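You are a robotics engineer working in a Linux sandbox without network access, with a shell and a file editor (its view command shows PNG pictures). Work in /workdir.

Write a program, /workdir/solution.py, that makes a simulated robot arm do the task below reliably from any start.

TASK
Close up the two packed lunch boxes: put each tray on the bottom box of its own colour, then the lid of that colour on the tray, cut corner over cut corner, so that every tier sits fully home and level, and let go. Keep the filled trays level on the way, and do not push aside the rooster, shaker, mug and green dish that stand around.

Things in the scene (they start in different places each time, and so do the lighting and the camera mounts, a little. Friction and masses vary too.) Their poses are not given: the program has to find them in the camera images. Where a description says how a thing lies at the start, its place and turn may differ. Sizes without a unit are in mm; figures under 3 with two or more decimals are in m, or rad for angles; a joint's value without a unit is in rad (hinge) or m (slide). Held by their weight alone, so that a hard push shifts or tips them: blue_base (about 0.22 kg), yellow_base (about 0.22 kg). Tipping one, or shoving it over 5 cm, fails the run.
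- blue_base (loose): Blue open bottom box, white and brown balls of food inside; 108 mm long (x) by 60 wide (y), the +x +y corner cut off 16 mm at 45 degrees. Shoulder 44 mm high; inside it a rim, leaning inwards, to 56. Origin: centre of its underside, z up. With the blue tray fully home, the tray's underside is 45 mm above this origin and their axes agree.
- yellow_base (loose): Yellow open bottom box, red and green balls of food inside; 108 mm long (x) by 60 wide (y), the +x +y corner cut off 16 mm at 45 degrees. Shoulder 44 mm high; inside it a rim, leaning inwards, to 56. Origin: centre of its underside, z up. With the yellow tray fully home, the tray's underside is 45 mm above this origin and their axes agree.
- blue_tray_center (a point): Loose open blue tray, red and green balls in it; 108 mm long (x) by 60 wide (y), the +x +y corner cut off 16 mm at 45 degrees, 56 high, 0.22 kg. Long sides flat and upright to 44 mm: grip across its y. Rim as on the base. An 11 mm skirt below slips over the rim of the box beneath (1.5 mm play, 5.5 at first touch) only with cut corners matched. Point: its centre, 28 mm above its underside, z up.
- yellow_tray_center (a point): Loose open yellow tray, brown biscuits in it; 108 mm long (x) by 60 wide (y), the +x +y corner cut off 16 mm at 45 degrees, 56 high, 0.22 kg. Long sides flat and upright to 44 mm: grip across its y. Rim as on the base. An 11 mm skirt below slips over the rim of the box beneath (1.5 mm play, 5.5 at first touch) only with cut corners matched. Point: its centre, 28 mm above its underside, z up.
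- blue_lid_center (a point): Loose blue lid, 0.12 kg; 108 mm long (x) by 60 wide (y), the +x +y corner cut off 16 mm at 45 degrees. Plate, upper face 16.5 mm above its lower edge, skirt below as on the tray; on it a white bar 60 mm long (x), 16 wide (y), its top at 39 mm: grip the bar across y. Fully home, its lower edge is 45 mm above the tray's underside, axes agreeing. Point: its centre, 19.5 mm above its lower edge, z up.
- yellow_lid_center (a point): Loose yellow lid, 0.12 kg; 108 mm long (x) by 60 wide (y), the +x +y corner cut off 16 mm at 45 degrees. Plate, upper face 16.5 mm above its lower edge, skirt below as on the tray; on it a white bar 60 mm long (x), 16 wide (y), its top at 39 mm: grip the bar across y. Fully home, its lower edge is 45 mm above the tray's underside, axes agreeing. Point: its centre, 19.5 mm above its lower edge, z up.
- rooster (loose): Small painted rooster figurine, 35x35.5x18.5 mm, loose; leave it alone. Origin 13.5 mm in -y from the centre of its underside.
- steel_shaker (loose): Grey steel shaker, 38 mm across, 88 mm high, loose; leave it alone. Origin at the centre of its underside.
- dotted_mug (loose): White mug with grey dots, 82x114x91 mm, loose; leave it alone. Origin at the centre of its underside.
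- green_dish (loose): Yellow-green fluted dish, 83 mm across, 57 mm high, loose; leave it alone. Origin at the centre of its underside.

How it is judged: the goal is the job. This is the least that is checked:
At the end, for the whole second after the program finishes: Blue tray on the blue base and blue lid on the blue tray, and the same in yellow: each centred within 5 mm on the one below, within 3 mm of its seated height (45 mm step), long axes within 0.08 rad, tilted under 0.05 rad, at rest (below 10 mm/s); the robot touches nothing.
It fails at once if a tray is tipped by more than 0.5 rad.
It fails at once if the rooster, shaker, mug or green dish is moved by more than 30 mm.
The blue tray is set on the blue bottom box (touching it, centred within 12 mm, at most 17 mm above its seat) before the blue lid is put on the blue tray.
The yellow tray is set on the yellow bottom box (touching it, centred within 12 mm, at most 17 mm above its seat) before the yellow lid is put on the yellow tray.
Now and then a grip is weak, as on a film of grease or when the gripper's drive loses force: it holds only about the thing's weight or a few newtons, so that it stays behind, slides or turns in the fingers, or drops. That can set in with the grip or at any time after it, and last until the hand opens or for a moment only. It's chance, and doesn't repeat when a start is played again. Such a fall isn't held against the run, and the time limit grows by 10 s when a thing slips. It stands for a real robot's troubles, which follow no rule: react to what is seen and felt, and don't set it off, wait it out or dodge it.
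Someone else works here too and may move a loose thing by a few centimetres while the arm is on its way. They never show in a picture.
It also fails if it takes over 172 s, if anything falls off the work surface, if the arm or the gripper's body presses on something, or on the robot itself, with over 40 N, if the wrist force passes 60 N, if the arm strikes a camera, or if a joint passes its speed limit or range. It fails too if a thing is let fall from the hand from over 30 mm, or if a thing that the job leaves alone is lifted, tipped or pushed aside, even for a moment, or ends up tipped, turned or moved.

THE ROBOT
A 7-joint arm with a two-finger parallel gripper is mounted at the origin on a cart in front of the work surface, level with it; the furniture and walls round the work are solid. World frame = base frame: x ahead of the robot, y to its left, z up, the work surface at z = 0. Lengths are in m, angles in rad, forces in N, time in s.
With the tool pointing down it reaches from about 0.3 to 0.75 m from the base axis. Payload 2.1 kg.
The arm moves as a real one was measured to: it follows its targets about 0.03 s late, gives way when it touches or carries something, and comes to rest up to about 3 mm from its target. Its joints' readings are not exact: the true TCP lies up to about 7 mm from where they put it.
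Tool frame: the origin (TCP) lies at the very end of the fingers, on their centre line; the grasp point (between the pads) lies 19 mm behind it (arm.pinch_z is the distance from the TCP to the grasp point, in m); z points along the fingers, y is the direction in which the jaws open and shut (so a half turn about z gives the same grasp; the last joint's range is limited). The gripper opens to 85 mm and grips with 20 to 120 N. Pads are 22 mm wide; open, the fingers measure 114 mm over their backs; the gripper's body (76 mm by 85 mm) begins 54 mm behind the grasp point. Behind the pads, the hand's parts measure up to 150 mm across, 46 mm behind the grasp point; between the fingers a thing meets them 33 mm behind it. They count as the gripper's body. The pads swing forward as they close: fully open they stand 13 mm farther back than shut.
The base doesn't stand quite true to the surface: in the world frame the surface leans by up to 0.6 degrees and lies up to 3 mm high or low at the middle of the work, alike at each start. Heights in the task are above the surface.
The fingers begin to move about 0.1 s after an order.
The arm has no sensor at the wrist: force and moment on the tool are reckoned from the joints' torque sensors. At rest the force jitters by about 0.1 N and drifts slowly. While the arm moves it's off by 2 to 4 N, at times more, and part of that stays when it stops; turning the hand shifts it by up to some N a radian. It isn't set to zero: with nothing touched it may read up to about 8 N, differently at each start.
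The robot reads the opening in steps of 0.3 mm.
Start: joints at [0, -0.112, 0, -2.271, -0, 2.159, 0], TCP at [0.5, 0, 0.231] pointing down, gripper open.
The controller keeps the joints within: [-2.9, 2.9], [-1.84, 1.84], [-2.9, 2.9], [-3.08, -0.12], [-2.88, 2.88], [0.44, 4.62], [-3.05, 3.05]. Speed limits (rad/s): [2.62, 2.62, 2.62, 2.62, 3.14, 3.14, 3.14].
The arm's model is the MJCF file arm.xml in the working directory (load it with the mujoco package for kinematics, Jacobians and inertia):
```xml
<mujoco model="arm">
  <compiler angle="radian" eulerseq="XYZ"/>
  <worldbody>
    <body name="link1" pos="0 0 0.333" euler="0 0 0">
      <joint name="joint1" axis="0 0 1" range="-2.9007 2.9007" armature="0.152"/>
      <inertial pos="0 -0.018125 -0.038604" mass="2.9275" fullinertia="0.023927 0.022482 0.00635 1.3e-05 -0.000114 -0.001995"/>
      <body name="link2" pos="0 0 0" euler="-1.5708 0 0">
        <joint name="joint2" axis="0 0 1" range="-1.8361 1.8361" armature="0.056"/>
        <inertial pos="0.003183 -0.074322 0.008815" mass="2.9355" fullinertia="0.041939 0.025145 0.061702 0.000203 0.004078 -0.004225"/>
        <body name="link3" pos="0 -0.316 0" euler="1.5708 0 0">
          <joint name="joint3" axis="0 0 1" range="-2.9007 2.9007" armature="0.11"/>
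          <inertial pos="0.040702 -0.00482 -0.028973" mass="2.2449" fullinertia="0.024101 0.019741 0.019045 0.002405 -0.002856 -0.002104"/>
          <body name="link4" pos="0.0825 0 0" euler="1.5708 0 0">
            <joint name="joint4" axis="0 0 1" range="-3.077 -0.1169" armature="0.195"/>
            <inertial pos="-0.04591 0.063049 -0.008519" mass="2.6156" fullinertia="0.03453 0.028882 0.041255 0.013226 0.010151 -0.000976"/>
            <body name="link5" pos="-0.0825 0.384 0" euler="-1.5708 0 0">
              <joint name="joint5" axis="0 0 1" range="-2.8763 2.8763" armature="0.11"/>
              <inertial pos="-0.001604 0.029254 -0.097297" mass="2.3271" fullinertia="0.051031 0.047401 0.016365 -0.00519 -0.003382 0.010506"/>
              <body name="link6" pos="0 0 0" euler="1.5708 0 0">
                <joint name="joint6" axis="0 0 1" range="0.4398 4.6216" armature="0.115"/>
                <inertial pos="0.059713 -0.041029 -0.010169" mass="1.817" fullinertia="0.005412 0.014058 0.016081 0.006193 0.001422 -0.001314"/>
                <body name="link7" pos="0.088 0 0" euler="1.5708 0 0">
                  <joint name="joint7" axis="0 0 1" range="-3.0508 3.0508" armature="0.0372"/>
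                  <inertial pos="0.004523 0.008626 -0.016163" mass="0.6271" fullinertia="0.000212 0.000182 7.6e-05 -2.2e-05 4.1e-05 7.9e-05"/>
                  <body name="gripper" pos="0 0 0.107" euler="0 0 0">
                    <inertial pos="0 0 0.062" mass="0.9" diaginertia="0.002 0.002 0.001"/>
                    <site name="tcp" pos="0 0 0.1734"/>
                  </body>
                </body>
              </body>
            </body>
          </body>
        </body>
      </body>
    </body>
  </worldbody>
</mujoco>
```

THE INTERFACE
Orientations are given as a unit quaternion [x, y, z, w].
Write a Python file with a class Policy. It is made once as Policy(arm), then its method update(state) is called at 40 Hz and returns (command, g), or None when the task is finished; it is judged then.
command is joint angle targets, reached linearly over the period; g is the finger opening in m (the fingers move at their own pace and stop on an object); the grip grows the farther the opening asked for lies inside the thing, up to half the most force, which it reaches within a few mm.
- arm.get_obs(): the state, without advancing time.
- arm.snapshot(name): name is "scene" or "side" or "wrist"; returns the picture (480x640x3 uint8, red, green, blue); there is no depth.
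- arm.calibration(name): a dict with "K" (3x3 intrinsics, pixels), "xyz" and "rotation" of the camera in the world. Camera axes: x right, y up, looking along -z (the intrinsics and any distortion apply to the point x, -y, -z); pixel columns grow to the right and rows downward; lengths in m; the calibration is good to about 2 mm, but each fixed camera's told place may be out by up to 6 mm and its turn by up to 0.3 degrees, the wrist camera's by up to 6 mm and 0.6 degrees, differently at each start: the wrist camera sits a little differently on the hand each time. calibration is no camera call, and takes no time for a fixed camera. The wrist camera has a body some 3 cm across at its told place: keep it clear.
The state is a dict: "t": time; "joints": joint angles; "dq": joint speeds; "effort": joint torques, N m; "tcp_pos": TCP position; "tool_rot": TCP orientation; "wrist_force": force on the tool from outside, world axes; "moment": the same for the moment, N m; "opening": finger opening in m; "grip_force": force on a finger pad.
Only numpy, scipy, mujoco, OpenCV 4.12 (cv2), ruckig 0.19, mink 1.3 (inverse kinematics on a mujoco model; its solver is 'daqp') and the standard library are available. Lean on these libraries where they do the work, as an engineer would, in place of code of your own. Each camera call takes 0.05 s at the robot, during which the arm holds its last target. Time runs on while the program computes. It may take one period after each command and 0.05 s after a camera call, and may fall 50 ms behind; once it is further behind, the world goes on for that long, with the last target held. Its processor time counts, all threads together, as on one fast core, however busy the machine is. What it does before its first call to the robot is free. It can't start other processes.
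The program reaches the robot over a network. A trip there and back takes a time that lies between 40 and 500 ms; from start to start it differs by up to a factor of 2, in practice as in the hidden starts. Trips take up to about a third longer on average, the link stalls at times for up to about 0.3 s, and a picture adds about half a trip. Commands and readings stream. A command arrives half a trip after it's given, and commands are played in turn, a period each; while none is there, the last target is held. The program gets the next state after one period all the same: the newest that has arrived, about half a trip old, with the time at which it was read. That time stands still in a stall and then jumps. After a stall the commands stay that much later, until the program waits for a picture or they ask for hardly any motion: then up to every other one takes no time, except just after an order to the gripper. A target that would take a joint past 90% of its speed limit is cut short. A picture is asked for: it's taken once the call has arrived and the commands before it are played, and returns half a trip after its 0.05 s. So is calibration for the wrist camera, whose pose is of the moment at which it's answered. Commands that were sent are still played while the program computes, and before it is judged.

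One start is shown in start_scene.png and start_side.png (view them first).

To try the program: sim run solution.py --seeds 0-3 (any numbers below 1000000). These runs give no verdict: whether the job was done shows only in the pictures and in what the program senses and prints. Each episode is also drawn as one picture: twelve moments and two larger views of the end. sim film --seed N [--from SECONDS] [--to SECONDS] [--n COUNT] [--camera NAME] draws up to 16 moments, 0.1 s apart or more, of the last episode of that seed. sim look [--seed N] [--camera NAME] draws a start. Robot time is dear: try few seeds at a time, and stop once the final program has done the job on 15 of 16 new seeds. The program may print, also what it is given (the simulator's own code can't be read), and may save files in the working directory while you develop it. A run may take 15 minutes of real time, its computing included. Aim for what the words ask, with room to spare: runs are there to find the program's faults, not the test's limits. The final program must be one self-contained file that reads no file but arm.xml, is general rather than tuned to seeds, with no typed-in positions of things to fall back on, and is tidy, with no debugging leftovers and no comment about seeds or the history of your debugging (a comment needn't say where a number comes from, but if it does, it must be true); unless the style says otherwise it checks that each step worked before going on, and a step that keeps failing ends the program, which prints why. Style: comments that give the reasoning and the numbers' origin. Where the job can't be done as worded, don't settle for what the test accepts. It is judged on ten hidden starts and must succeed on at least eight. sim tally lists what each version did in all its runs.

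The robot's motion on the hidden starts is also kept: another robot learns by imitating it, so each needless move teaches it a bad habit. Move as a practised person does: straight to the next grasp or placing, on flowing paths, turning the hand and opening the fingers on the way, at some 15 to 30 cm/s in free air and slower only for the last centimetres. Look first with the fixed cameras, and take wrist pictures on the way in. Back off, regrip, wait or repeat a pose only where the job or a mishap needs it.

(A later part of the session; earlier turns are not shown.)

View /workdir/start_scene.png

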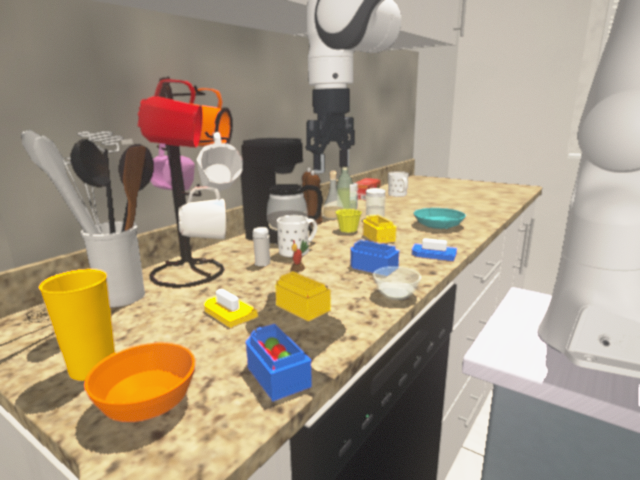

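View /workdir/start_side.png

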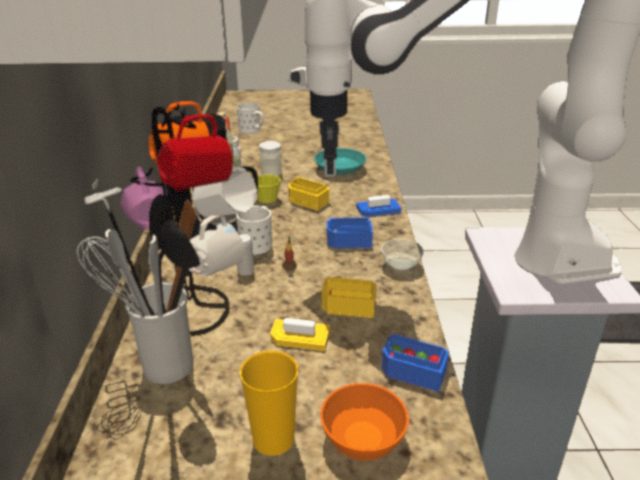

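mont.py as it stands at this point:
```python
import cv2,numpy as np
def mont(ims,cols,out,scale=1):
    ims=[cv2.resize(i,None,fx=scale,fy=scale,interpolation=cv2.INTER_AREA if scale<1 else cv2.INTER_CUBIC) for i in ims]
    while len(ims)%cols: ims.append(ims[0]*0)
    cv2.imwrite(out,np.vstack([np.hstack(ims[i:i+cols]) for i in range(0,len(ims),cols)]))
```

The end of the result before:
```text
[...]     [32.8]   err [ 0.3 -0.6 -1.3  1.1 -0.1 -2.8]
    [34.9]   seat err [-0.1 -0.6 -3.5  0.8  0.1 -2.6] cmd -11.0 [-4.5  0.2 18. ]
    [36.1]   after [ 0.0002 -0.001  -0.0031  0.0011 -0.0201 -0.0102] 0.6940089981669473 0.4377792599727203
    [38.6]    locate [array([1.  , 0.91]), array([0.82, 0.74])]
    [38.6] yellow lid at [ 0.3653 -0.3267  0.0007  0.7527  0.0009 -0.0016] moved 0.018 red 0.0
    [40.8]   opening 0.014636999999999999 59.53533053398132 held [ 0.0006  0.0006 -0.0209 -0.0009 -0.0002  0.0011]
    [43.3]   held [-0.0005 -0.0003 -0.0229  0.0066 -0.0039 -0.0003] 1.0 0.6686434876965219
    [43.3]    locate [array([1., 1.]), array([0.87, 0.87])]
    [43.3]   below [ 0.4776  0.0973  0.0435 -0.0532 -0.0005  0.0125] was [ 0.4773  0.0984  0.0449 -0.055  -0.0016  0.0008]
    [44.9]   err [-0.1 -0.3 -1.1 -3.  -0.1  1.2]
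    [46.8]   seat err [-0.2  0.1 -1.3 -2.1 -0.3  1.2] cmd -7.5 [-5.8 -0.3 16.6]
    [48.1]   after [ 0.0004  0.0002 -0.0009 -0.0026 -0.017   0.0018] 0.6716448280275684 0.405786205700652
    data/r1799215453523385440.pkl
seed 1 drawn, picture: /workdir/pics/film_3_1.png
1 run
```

View /workdir/pics/film_3_1.png

```bash
cd /workdir; cat > show.py <<'E'
import pickle,glob,sys,cv2,numpy as np
from mont import mont
f=sys.argv[1] if len(sys.argv)>1 else sorted(glob.glob('data/r*'))[-1]
L=pickle.load(open(f,'rb'))
ims=[]
for i,(n,im,o,k) in enumerate(L['pics']):
    if i<3: continue
    im=im[...,::-1].copy(); cv2.putText(im,f"{i} {n} t={o['t']:.1f}",(5,470),0,.8,(255,255,255),2); ims.append(im)
mont(ims,4,'m1.png',.78)
E
python show.py
cat > tr.py <<'E'
import pickle,glob,sys,numpy as np
np.set_printoptions(suppress=True,linewidth=200,precision=1)
f=sys.argv[4] if len(sys.argv)>4 else sorted(glob.glob('data/r*'))[-1]
L=pickle.load(open(f,'rb'))
a,b,n=float(sys.argv[1]),float(sys.argv[2]),int(sys.argv[3])
for i,(st,goal,q,g,dt) in enumerate(L['steps']):
    if a<=st['t']<=b and i%n==0: print(i,f"{st['t']:.2f}",goal[:3]*1000,st['tcp_pos']*1000,st['wrist_force'],f"g {g*1000:.0f} {st['opening']*1000:.1f} {st['grip_force']:.0f} cpu {dt*1000:.0f}")
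E
python tr.py 3.4 13.5 2
```

View /workdir/m1.png

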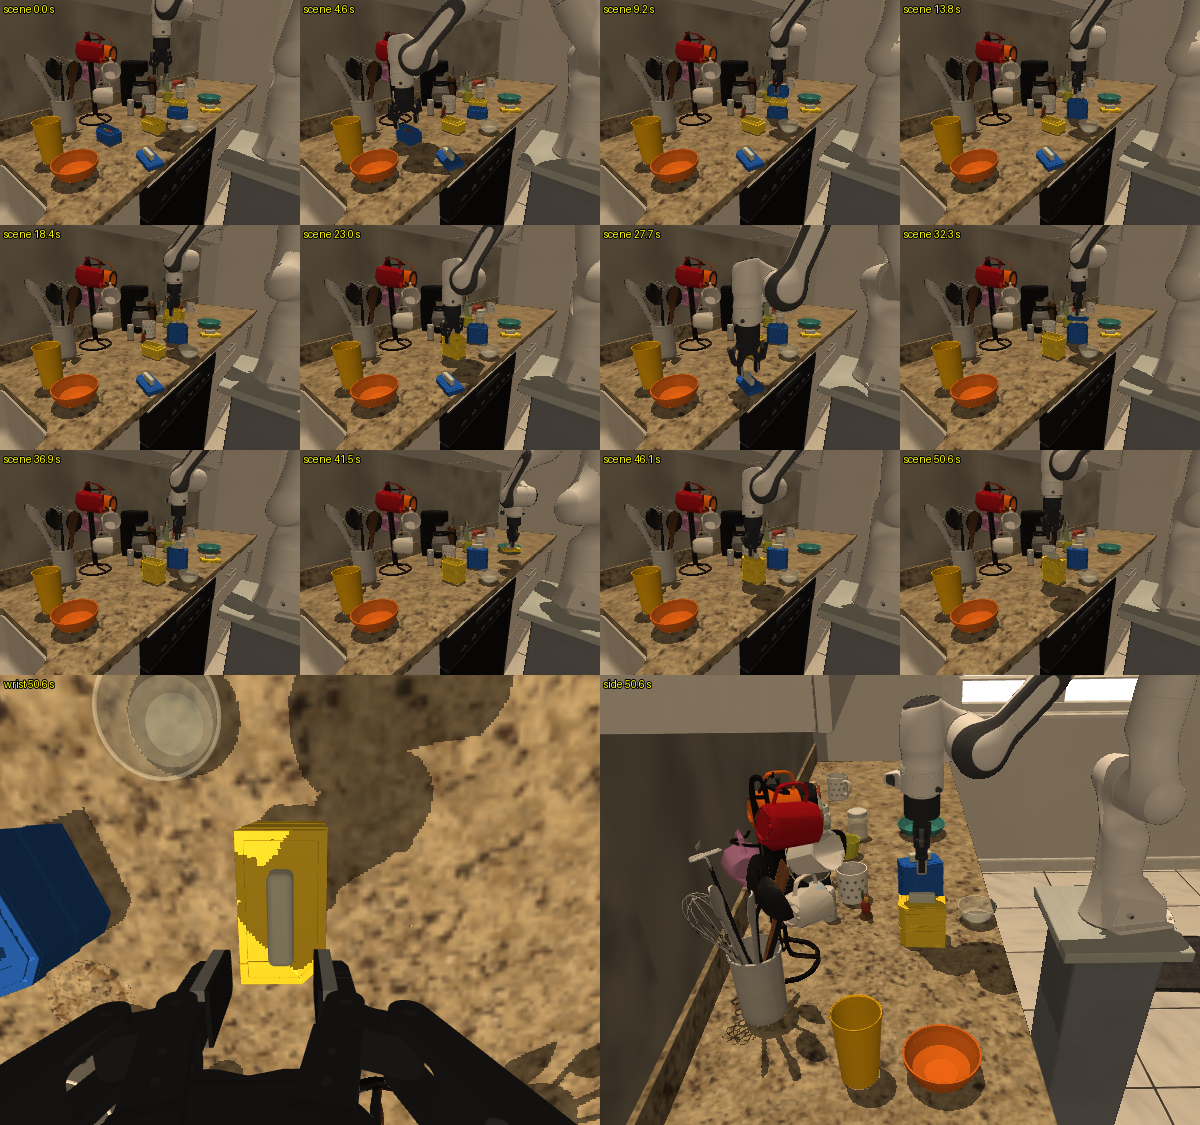

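```text
72 3.68 [560.2 290.  100. ] [560.6 289.7  99.4] [ 0.6 -0.7 -0.7] g 85 85.0 0 cpu 1
74 3.73 [560.8 290.1 100. ] [560.4 289.6  99.3] [ 0.2 -0.8 -1.2] g 85 85.0 0 cpu 0
76 3.77 [561.9 290.3 100. ] [560.3 289.5  99.3] [ 0.4 -0.6 -1.2] g 85 85.0 0 cpu 0
78 3.83 [563.3 290.5 100. ] [560.3 289.5  99.3] [ 0.3 -0.5 -1.4] g 85 85.0 0 cpu 0
80 3.87 [564.8 290.7  99.6] [560.3 289.5  99.3] [ 0.4 -0.4 -1.4] g 85 85.0 0 cpu 0
82 3.91 [565.9 290.8  98.1] [560.3 289.5  99.3] [ 0.3 -0.5 -1.1] g 85 85.0 0 cpu 0
84 3.98 [566.5 290.9  95. ] [560.4 289.5  99.3] [-0.1 -0.6 -1.3] g 85 85.0 0 cpu 1
86 4.03 [566.7 290.9  90.2] [561.  289.6  99.5] [-1.3 -1.  -1.4] g 85 85.0 0 cpu 0
88 4.08 [566.7 290.9  84.5] [562.2 289.8  99.7] [-0.7 -0.1 -1.8] g 85 85.0 0 cpu 0
90 4.12 [566.7 290.9  78.6] [563.8 290.   99.6] [-0.3 -1.  -1.5] g 85 85.0 0 cpu 1
92 4.18 [566.7 290.9  72.7] [565.5 290.2  98.4] [ 0.3 -1.1 -0.8] g 85 85.0 0 cpu 0
94 4.22 [566.7 290.9  66.8] [566.  290.1  96.6] [ 0.3 -1.2 -0.9] g 85 85.0 0 cpu 0
96 4.28 [566.7 290.9  60.9] [565.7 289.8  92.8] [-0.9 -1.  -0.4] g 85 85.0 0 cpu 0
98 4.33 [566.7 290.9  55. ] [565.6 289.8  89. ] [-1.1 -0.8  0. ] g 85 85.0 0 cpu 0
100 4.38 [566.7 290.9  49.1] [565.8 289.9  82.3] [-1.4 -0.5 -0.9] g 85 85.0 0 cpu 0
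102 4.43 [566.7 290.9  43.2] [565.8 289.9  75.4] [-0.8 -2.1 -1.4] g 85 85.0 0 cpu 0
104 4.47 [566.7 290.9  37.3] [565.7 289.9  69.4] [-1.  -2.7 -1.2] g 85 85.0 0 cpu 0
106 4.52 [566.7 290.9  31.4] [565.7 289.9  63.6] [-0.2 -2.6 -1.6] g 85 85.0 0 cpu 0
108 4.57 [566.7 290.9  25.7] [565.8 289.9  57.4] [ 0.1 -1.6 -1.8] g 85 85.0 0 cpu 0
110 4.61 [566.7 290.9  20.9] [565.8 289.9  52.7] [-0.7 -2.  -0.3] g 85 85.0 0 cpu 0
112 4.68 [566.7 290.9  17.8] [565.8 289.9  44.8] [-0.8 -1.6 -0.3] g 85 85.0 0 cpu 0
114 4.73 [566.7 290.9  16.3] [565.6 289.8  39.4] [-0.4 -1.4 -0.4] g 85 85.0 0 cpu 1
116 4.78 [566.7 290.9  15.9] [565.5 289.8  33.6] [-0.2 -1.1  0.1] g 85 85.0 0 cpu 0
118 4.83 [566.7 290.9  15.9] [565.3 289.7  28.5] [ 0.3 -1.1  0.6] g 48 85.0 0 cpu 0
120 4.84 [566.7 290.9  15.9] [565.2 289.6  26.5] [ 0.6 -1.7  0.7] g 48 85.0 0 cpu 0
122 4.92 [566.7 290.9  15.9] [565.1 289.6  17.1] [-0.4 -2.4 -0.9] g 48 85.0 0 cpu 0
124 4.97 [566.7 290.9  15.9] [565.3 289.7  14. ] [-0.  -2.9 -1.7] g 48 85.0 0 cpu 0
126 5.03 [566.7 290.9  15.9] [565.7 289.9  12.2] [ 0.1 -2.6 -1.2] g 48 85.0 0 cpu 0
128 5.08 [566.7 290.9  15.9] [566.3 290.2  12.8] [-0.3 -2.7 -0.7] g 48 85.0 0 cpu 0
130 5.12 [566.7 290.9  15.9] [567.2 290.6  14.2] [ 0.5 -1.9  0.6] g 48 85.0 0 cpu 0
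132 5.18 [566.7 290.9  15.9] [567.4 290.7  15.3] [ 0.2 -1.6  1.1] g 48 78.4 0 cpu 0
134 5.22 [566.7 290.9  15.9] [567.2 290.6  15.5] [ 0.3 -1.5  1. ] g 48 74.0 0 cpu 0
136 5.27 [566.7 290.9  15.9] [567.  290.5  15.4] [ 0.2 -1.2  0.3] g 48 66.9 0 cpu 0
138 5.33 [566.7 290.9  15.9] [567.  290.6  15.9] [-0.8 -1.6 -0.7] g 48 59.1 68 cpu 0
140 5.38 [566.7 290.9  15.9] [567.2 290.6  16.7] [ 0.5 -1.8 -0.5] g 48 59.1 68 cpu 0
142 5.42 [566.7 290.9  15.9] [566.7 290.4  16.1] [ 0.2 -1.8 -1.4] g 48 59.1 68 cpu 0
144 5.47 [566.7 290.9  15.9] [566.6 290.3  15.8] [ 0.3 -1.7 -0.6] g 48 59.1 68 cpu 0
146 5.53 [566.7 290.9  15.9] [566.5 290.3  15.7] [-0.1 -2.2  1.3] g 48 59.1 68 cpu 0
148 5.58 [566.7 290.9  15.9] [566.5 290.3  15.7] [-0.5 -2.1  1.3] g 48 59.1 68 cpu 0
150 5.62 [566.7 290.9  15.9] [566.5 290.3  15.7] [-0.3 -2.1  1. ] g 48 59.1 68 cpu 0
152 5.67 [566.7 290.9  15.9] [566.5 290.3  15.7] [-0.3 -2.   1.4] g 48 59.1 68 cpu 0
154 5.73 [566.7 290.9  15.9] [566.5 290.3  15.7] [-0.4 -2.2  1.5] g 48 59.1 68 cpu 0
156 5.78 [566.7 290.9  15.9] [566.5 290.3  15.7] [-0.4 -2.2  1.3] g 48 59.1 68 cpu 0
158 5.83 [566.7 290.9  15.9] [566.5 290.3  15.7] [-0.5 -2.3  1.4] g 48 59.1 68 cpu 2
160 5.87 [566.7 290.9  16.3] [566.5 290.3  15.7] [-0.2 -2.1  1.5] g 48 59.1 68 cpu 1
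162 5.92 [566.7 290.9  17.8] [566.5 290.3  15.7] [-0.5 -2.5  1.3] g 48 59.1 68 cpu 0
164 5.98 [566.7 290.9  21. ] [566.5 290.3  15.7] [-0.5 -2.2  1.5] g 48 59.1 68 cpu 1
166 6.03 [566.7 290.9  26.4] [566.5 290.3  15.7] [-0.6 -2.3  1.5] g 48 59.1 68 cpu 0
168 6.08 [566.7 290.9  34.1] [566.5 290.3  15.7] [-0.4 -2.3  1.5] g 48 59.1 68 cpu 0
170 6.13 [566.7 290.9  43.8] [566.6 290.3  15.7] [-0.2 -2.   0.2] g 48 59.1 68 cpu 0
172 6.18 [566.7 290.9  55.1] [566.7 290.4  16. ] [-0.5 -2.3 -2.5] g 48 59.1 68 cpu 0
174 6.23 [566.7 290.9  67.2] [567.  290.5  17.3] [-0.5 -1.8 -4. ] g 48 59.1 68 cpu 0
176 6.28 [566.7 290.9  79.5] [567.4 290.8  21. ] [-1.4 -1.5 -5.5] g 48 59.1 68 cpu 0
178 6.32 [566.5 290.5  91.8] [567.8 290.9  25.1] [-1.1 -1.1 -5. ] g 48 59.1 68 cpu 0
180 6.38 [566.  289.1 103.6] [568.3 291.2  35.4] [-1.1 -2.  -5.7] g 48 59.1 68 cpu 0
182 6.43 [564.8 286.  114.2] [568.7 291.4  49.4] [ 0.2 -0.6 -5.2] g 48 59.1 68 cpu 0
184 6.48 [562.7 280.9 122.9] [568.7 291.4  63.4] [ 1.8 -2.  -4.6] g 48 59.1 68 cpu 0
186 6.53 [559.8 273.6 129.4] [568.3 291.2  77.8] [ 1.2 -1.4 -3.2] g 48 59.1 68 cpu 0
188 6.57 [556.1 264.3 133.8] [567.9 291.   87.1] [ 1.5 -0.5 -3.1] g 48 59.1 68 cpu 0
190 6.59 [551.6 253.  136. ] [567.5 290.8  93.8] [ 1.3 -1.3 -2.6] g 48 59.1 68 cpu 0
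192 6.67 [546.6 240.2 136.9] [565.8 288.8 113. ] [ 0.4  0.1 -1.6] g 48 59.1 68 cpu 0
194 6.72 [541.1 226.5 137. ] [564.5 285.4 122.2] [ 1.   0.3 -1.8] g 48 59.1 68 cpu 0
196 6.78 [535.6 212.7 137. ] [562.  277.8 130.2] [ 1.2  1.  -1.3] g 48 59.1 68 cpu 0
198 6.83 [530.1 198.8 137. ] [558.7 268.1 134.5] [ 1.3  1.9 -1.6] g 48 59.1 68 cpu 1
200 6.88 [524.6 184.9 137. ] [554.8 257.8 136.4] [ 1.3  0.6 -1.9] g 48 59.1 68 cpu 0
202 6.93 [519.1 171.  137. ] [548.6 241.4 137. ] [ 2.1 -0.1 -2.2] g 48 59.1 68 cpu 0
204 6.97 [513.6 157.2 137. ] [544.1 229.1 136.4] [ 1.8 -0.5 -2.1] g 48 59.1 68 cpu 0
206 7.02 [508.1 143.3 137. ] [539.5 217.  135.6] [ 1.5 -3.1 -2.9] g 48 59.1 68 cpu 0
208 7.07 [502.6 129.4 137. ] [534.2 203.6 134.7] [ 0.7 -3.4 -3.3] g 48 59.1 68 cpu 0
210 7.10 [497.1 115.6 137. ] [530.6 195.  134.3] [-0.2 -1.9 -3.3] g 48 59.1 68 cpu 0
212 7.17 [491.5 101.7 137. ] [523.1 177.9 134.2] [ 0.1 -0.4 -4.3] g 48 59.1 68 cpu 0
214 7.22 [486.   87.8 137. ] [516.6 162.1 134.6] [ 0.7 -1.4 -3.1] g 48 59.1 68 cpu 0
216 7.25 [480.5  73.9 137. ] [513.8 155.  134.9] [-0.6 -0.7 -3.4] g 48 59.1 68 cpu 0
218 7.30 [475.   60.1 137. ] [508.3 140.6 135.3] [ 0.1 -1.  -3.4] g 48 59.1 68 cpu 0
220 7.38 [469.5  46.2 137. ] [499.9 119.  135.4] [ 1.3 -2.2 -1.9] g 48 59.1 68 cpu 0
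222 7.43 [464.   32.4 137. ] [493.3 102.7 135.2] [-0.1 -0.8 -3.6] g 48 59.1 68 cpu 0
224 7.48 [458.7  19.  137. ] [487.6  89.1 135. ] [ 0.1 -0.1 -2.7] g 48 59.1 68 cpu 0
226 7.53 [453.9   6.9 137. ] [482.1  75.5 134.8] [ 0.3 -0.4 -3.4] g 48 59.1 68 cpu 0
228 7.58 [449.8  -3.5 137. ] [477.4  64.1 134.8] [ 0.8 -0.6 -2.3] g 48 59.1 68 cpu 0
230 7.62 [446.5 -11.7 137. ] [472.8  52.6 134.9] [ 0.8  0.  -3.9] g 48 59.1 68 cpu 1
232 7.67 [444.  -17.9 137. ] [466.3  36.3 135.1] [ 1.8 -0.8 -2.9] g 48 59.1 68 cpu 0
234 7.73 [442.4 -22.  137. ] [459.9  20.2 135.2] [ 1.7 -0.8 -2.4] g 48 59.1 68 cpu 0
236 7.78 [441.5 -24.2 137. ] [455.4   9.1 135.3] [ 1.4 -1.3 -2. ] g 48 59.1 68 cpu 1
238 7.83 [441.2 -25.  137. ] [450.6  -2.8 135.3] [ 0.2 -2.  -2.6] g 48 59.1 68 cpu 1
240 7.88 [441.2 -25.1 137. ] [446.  -14.  135.3] [ 0.8 -3.3 -3.2] g 48 59.1 68 cpu 0
242 8.28 [441.2 -25.2 137. ] [440.6 -25.3 135.2] [ 1.7 -1.3 -2.3] g 48 59.1 68 cpu 0
244 8.32 [441.5 -26.  137. ] [440.6 -25.3 135.2] [ 1.9 -1.4 -2. ] g 48 59.1 68 cpu 0
246 8.38 [442.3 -28.  137. ] [440.6 -25.4 135.2] [ 1.9 -1.3 -1.9] g 48 59.1 68 cpu 1
248 8.43 [443.7 -31.9 137. ] [440.6 -25.4 135.2] [ 1.8 -1.5 -2.1] g 48 59.1 68 cpu 0
250 8.47 [445.9 -37.8 137. ] [440.6 -25.4 135.2] [ 2.  -1.4 -2.1] g 48 59.1 68 cpu 0
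252 8.53 [448.8 -45.7 137. ] [440.6 -25.5 135.2] [ 1.9 -0.9 -2.1] g 48 59.1 68 cpu 0
254 8.56 [452.3 -55.2 137. ] [440.6 -25.8 135.2] [ 1.7 -0.8 -2. ] g 48 59.1 68 cpu 0
256 8.58 [456.1 -65.6 137. ] [440.7 -26.2 135.2] [ 1.6 -0.4 -2.4] g 48 59.1 68 cpu 0
258 8.63 [460.1 -76.4 137. ] [441.1 -28.3 135.5] [ 0.6  0.9 -1.9] g 48 59.1 68 cpu 0
260 8.70 [463.9 -86.9 137. ] [443.  -34.6 136.1] [-0.   0.8 -2.2] g 48 59.1 68 cpu 0
262 8.73 [467.4 -96.3 137. ] [444.8 -39.5 136.3] [ 0.6  1.4 -2.8] g 48 59.1 68 cpu 0
264 8.82 [ 470.3 -104.2  137. ] [450.7 -55.6 136.3] [ 0.2  0.1 -2. ] g 48 59.1 68 cpu 1
266 8.87 [ 472.5 -110.1  136.9] [454.8 -66.6 135.8] [-0.2  0.2 -1.7] g 48 59.1 68 cpu 0
268 8.92 [ 474. -114.  136.] [458.9 -78.  135.3] [-0.3 -0.5 -2.9] g 48 59.1 68 cpu 0
270 8.97 [ 474.7 -116.1  133.8] [463.7 -91.1 135. ] [ 0.5 -0.2 -3.9] g 48 59.1 68 cpu 0
272 9.03 [ 475.  -116.8  129.5] [ 467.5 -101.1  134.9] [ 1.5 -2.8 -4. ] g 48 59.1 68 cpu 0
274 9.07 [ 475.  -116.9  123.5] [ 470.5 -109.2  134.9] [ 2.  -3.1 -3.5] g 48 59.1 68 cpu 0
276 9.12 [ 475.  -116.9  116.5] [ 472.7 -114.9  134.9] [ 1.2 -3.5 -2.4] g 48 59.1 68 cpu 1
278 9.16 [ 475.  -116.9  109.1] [ 473.7 -117.3  134.6] [ 1.9 -3.7 -1.5] g 48 59.1 68 cpu 0
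280 9.21 [ 475.  -116.9  101.7] [ 474.2 -118.8  133.4] [ 1.7 -2.8 -0.8] g 48 59.1 68 cpu 0
282 9.25 [ 475.  -116.9   94.3] [ 473.9 -118.6  131.3] [ 1.5 -1.6 -0.8] g 48 59.1 68 cpu 1
284 9.32 [ 475.  -116.9   87. ] [ 473.5 -117.5  124.8] [ 0.7  0.2 -0.5] g 48 59.1 68 cpu 0
286 9.37 [ 475.  -116.9   80.4] [ 473.3 -116.9  117.4] [ 1.  -0.6 -1.1] g 48 59.1 68 cpu 1
288 9.39 [ 475.  -116.9   75.2] [ 473.2 -116.8  113.1] [ 0.5 -0.4 -2.1] g 48 59.1 68 cpu 1
290 9.47 [ 475.  -116.9   72. ] [ 472.9 -116.7   99.2] [ 1.8 -1.3 -3.5] g 48 59.1 68 cpu 0
292 9.53 [ 475.  -116.9   70.5] [ 473.  -116.7   89.2] [ 1.  -0.4 -3.2] g 48 59.1 68 cpu 0
294 9.57 [ 475.  -116.9   70.1] [ 473.3 -116.8   83.1] [ 1.4 -0.9 -3.1] g 48 59.1 68 cpu 0
296 9.61 [ 475.  -116.9   70.1] [ 473.6 -116.8   77.8] [ 1.1 -0.2 -2.4] g 48 59.1 68 cpu 0
298 9.68 [ 475.  -116.9   70.1] [ 473.9 -116.9   71.8] [ 1.7 -0.3 -3.5] g 48 59.1 68 cpu 0
300 9.72 [ 475.  -116.9   70.1] [ 474.1 -117.    69.7] [ 1.6 -0.3 -2.5] g 48 59.1 68 cpu 0
302 9.77 [ 475.  -116.9   70.1] [ 474.3 -117.    68.7] [ 1.  -0.4 -1.8] g 48 59.1 68 cpu 0
304 9.81 [ 475.  -116.9   70.1] [ 474.3 -117.    68.4] [ 0.6 -0.4 -2. ] g 48 59.1 68 cpu 0
306 9.87 [ 475.  -116.9   70.1] [ 474.4 -117.    68.3] [ 0.6 -0.6 -1.7] g 48 59.1 68 cpu 0
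308 9.90 [ 475.  -116.9   70.1] [ 474.4 -117.    68.3] [ 0.4 -0.5 -1.7] g 48 59.1 68 cpu 0
310 9.97 [ 475.  -116.9   70.1] [ 474.4 -117.    68.3] [ 0.4 -0.6 -1.8] g 48 59.1 68 cpu 0
312 10.02 [ 475.  -116.9   69.6] [ 474.4 -117.    68.3] [ 0.4 -0.4 -1.9] g 48 59.1 68 cpu 13
314 10.39 [ 475.  -116.9   68.6] [ 474.4 -117.    68.3] [ 0.5 -0.6 -1.9] g 48 59.1 68 cpu 0
316 10.44 [ 475.  -116.9   67.6] [ 474.4 -117.    68.3] [ 0.7 -0.6 -1.6] g 48 59.1 68 cpu 0
318 10.50 [ 475.  -116.9   66.6] [ 474.4 -117.    68.3] [ 0.5 -0.6 -1.6] g 48 59.1 68 cpu 0
320 10.53 [ 475.  -116.9   65.6] [ 474.4 -117.    68.3] [ 0.7 -0.6 -1.9] g 48 59.1 68 cpu 0
322 10.59 [ 475.  -116.9   64.6] [ 474.4 -117.    68.3] [ 0.5 -0.6 -1.7] g 48 59.1 68 cpu 0
324 10.64 [ 475.  -116.9   63.6] [ 474.3 -117.    68.2] [ 0.6 -0.7 -1.3] g 48 59.1 68 cpu 1
326 10.68 [ 475.  -116.9   62.6] [ 474.2 -117.    67.8] [ 0.5 -0.7 -1.4] g 48 59.1 68 cpu 1
328 10.74 [ 475.  -116.9   61.6] [ 474.1 -116.9   66.5] [ 1.1 -1.  -1.4] g 48 59.1 68 cpu 0
330 10.80 [ 475.  -116.9   60.6] [ 474.  -116.9   64.9] [ 1.  -1.1 -1.7] g 48 59.1 68 cpu 0
332 10.83 [ 475.  -116.9   59.6] [ 474.  -116.9   64.1] [ 1.5 -0.9 -2.1] g 48 59.1 68 cpu 0
334 10.88 [ 475.  -116.9   58.6] [ 474.1 -116.9   63.1] [ 1.7 -0.6 -2. ] g 48 59.1 68 cpu 0
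336 10.95 [ 475.  -116.9   57.6] [ 474.1 -117.    61.7] [ 1.5 -0.6 -2.2] g 48 59.1 68 cpu 1
338 11.00 [ 475.  -116.9   56.6] [ 474.2 -117.    60.9] [ 1.7 -1.  -2.1] g 48 59.1 68 cpu 0
340 11.05 [ 475.  -116.9   55.6] [ 474.3 -117.    60.1] [ 1.9 -0.8 -2. ] g 48 59.1 68 cpu 0
342 11.10 [ 475.  -116.9   54.6] [ 474.3 -117.    59.3] [ 1.4 -1.  -1.7] g 48 59.1 68 cpu 0
344 11.14 [ 475.  -116.9   53.6] [ 474.3 -117.1   58.9] [-0.9  0.1  3.5] g 48 59.1 69 cpu 0
346 11.17 [ 475.  -116.9   52.6] [ 474.4 -117.1   58.9] [ 0.3 -0.5  3.7] g 48 59.1 69 cpu 1
348 11.21 [ 475.  -116.9   51.6] [ 474.4 -117.1   58.9] [-0.1 -0.3  3.9] g 48 59.1 69 cpu 0
350 11.30 [ 475.  -116.9   51.6] [ 474.4 -117.1   58.8] [-1.5  0.1  8. ] g 48 59.1 69 cpu 0
352 11.35 [ 475.  -116.9   51.6] [ 474.3 -117.1   58.8] [-2.1  0.3 10.5] g 48 59.1 70 cpu 0
354 11.40 [ 475.  -116.9   51.6] [ 474.3 -117.1   58.7] [-2.9  0.5 13.3] g 48 59.1 70 cpu 0
356 11.45 [ 475.  -116.9   51.6] [ 474.3 -117.1   58.7] [-3.6  0.6 15.4] g 48 59.1 70 cpu 0
358 11.50 [ 475.  -116.9   51.6] [ 474.3 -117.1   58.6] [-4.3  0.7 17.3] g 48 59.1 70 cpu 0
360 11.53 [ 475.  -116.9   51.6] [ 474.3 -117.1   58.6] [-4.3  0.6 17.6] g 48 59.1 70 cpu 0
362 11.60 [ 475.  -116.9   51.6] [ 474.3 -117.1   58.6] [-4.3  0.8 17.6] g 48 59.1 70 cpu 0
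364 11.65 [ 475.  -116.9   51.6] [ 474.3 -117.1   58.6] [-4.3  0.7 17.5] g 48 59.1 70 cpu 0
366 11.68 [ 475.  -116.9   51.7] [ 474.3 -117.1   58.6] [-4.2  0.5 17.6] g 48 59.1 70 cpu 0
368 11.72 [ 475.  -116.9   52.5] [ 474.3 -117.1   58.6] [-4.4  0.6 17.7] g 48 59.1 70 cpu 0
370 11.80 [ 475.  -116.9   54.1] [ 474.3 -117.1   58.6] [-4.4  0.5 17.5] g 48 59.1 70 cpu 0
372 11.84 [ 475.  -116.9   56.1] [ 474.3 -117.1   58.6] [-4.4  0.4 17.7] g 48 59.1 70 cpu 0
374 11.89 [ 475.  -116.9   57.8] [ 474.3 -117.1   58.6] [-4.2  0.6 17.5] g 48 59.1 70 cpu 1
376 11.95 [ 475.  -116.9   58.5] [ 474.3 -117.1   58.6] [-4.5  0.6 17.5] g 48 59.1 70 cpu 0
378 11.97 [ 475.  -116.9   58.6] [ 474.3 -117.1   58.6] [-4.4  0.6 17.4] g 48 59.1 70 cpu 0
380 12.05 [ 475.  -116.9   58.6] [ 474.4 -117.1   58.8] [-2.3 -0.  10.7] g 80 59.1 70 cpu 0
382 12.10 [ 475.  -116.9   58.6] [ 474.5 -117.1   58.9] [-1.6 -0.2  6.9] g 80 59.1 69 cpu 0
384 12.15 [ 475.  -116.9   58.6] [ 474.5 -117.1   58.9] [-0.7 -0.3  4.6] g 80 59.1 69 cpu 0
386 12.18 [ 475.  -116.9   58.6] [ 474.5 -117.1   58.9] [-0.6 -0.4  4.3] g 80 59.1 69 cpu 0
388 12.21 [ 475.  -116.9   58.6] [ 474.5 -117.1   58.9] [-0.7 -0.2  4.4] g 80 59.1 69 cpu 0
390 12.29 [ 475.  -116.9   58.6] [ 474.5 -117.1   58.9] [-0.4 -0.3  4.5] g 80 59.1 69 cpu 0
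392 12.34 [ 475.  -116.9   58.6] [ 474.4 -117.1   58.8] [ 2.  -1.  -0.4] g 80 62.6 0 cpu 0
394 12.40 [ 475.  -116.9   58.6] [ 474.3 -117.1   58.6] [ 1.8 -1.2 -0.4] g 80 70.6 0 cpu 0
396 12.44 [ 475.  -116.9   58.6] [ 474.4 -117.1   58.6] [ 1.9 -1.1 -0.1] g 80 76.3 0 cpu 0
398 12.50 [ 475.  -116.9   58.6] [ 474.4 -117.1   58.6] [ 1.9 -0.8 -0.2] g 80 79.8 0 cpu 0
400 12.55 [ 475.  -116.9   58.6] [ 474.4 -117.1   58.6] [ 1.7 -0.9 -0.1] g 80 80.1 0 cpu 0
402 12.59 [ 475.  -116.9   58.6] [ 474.4 -117.1   58.6] [ 1.8 -0.7 -0.1] g 80 80.1 0 cpu 0
404 13.00 [ 475.  -116.9   58.8] [ 474.4 -117.1   58.6] [ 1.8 -1.  -0. ] g 80 80.1 0 cpu 0
406 13.03 [ 475.  -116.9   59.6] [ 474.4 -117.1   58.6] [ 1.8 -0.8  0. ] g 80 80.1 0 cpu 0
408 13.09 [ 475.  -116.9   61.8] [ 474.4 -117.1   58.6] [ 1.8 -0.8 -0.1] g 80 80.1 0 cpu 0
410 13.15 [ 475.  -116.9   66.2] [ 474.4 -117.1   58.6] [ 1.5 -1.  -0. ] g 80 80.1 0 cpu 0
412 13.20 [ 475.  -116.9   72.6] [ 474.4 -117.1   58.6] [ 1.6 -1.1  0.1] g 80 80.1 0 cpu 0
414 13.25 [ 475.  -116.9   80.6] [ 474.4 -117.1   58.6] [ 1.6 -0.9  0.1] g 80 80.1 0 cpu 0
416 13.29 [ 475.  -116.9   89.5] [ 474.5 -117.1   58.7] [ 1.5 -0.8 -0.2] g 80 80.1 0 cpu 1
418 13.32 [ 475.  -116.9   98.6] [ 474.8 -117.2   58.9] [ 1.5 -0.7 -0.5] g 80 80.1 0 cpu 2
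420 13.40 [ 475.  -116.9  107.2] [ 476.  -117.5   62.3] [ 1.7 -1.6 -1.7] g 80 80.1 0 cpu 1
422 13.45 [ 475.  -116.9  114.5] [ 476.4 -117.6   67.9] [ 1.8 -0.5 -1.7] g 80 80.1 0 cpu 0
424 13.49 [ 475.2 -117.3  119.9] [ 476.7 -117.7   74.8] [ 1.5 -0.2 -1.6] g 80 80.1 0 cpu 0
```

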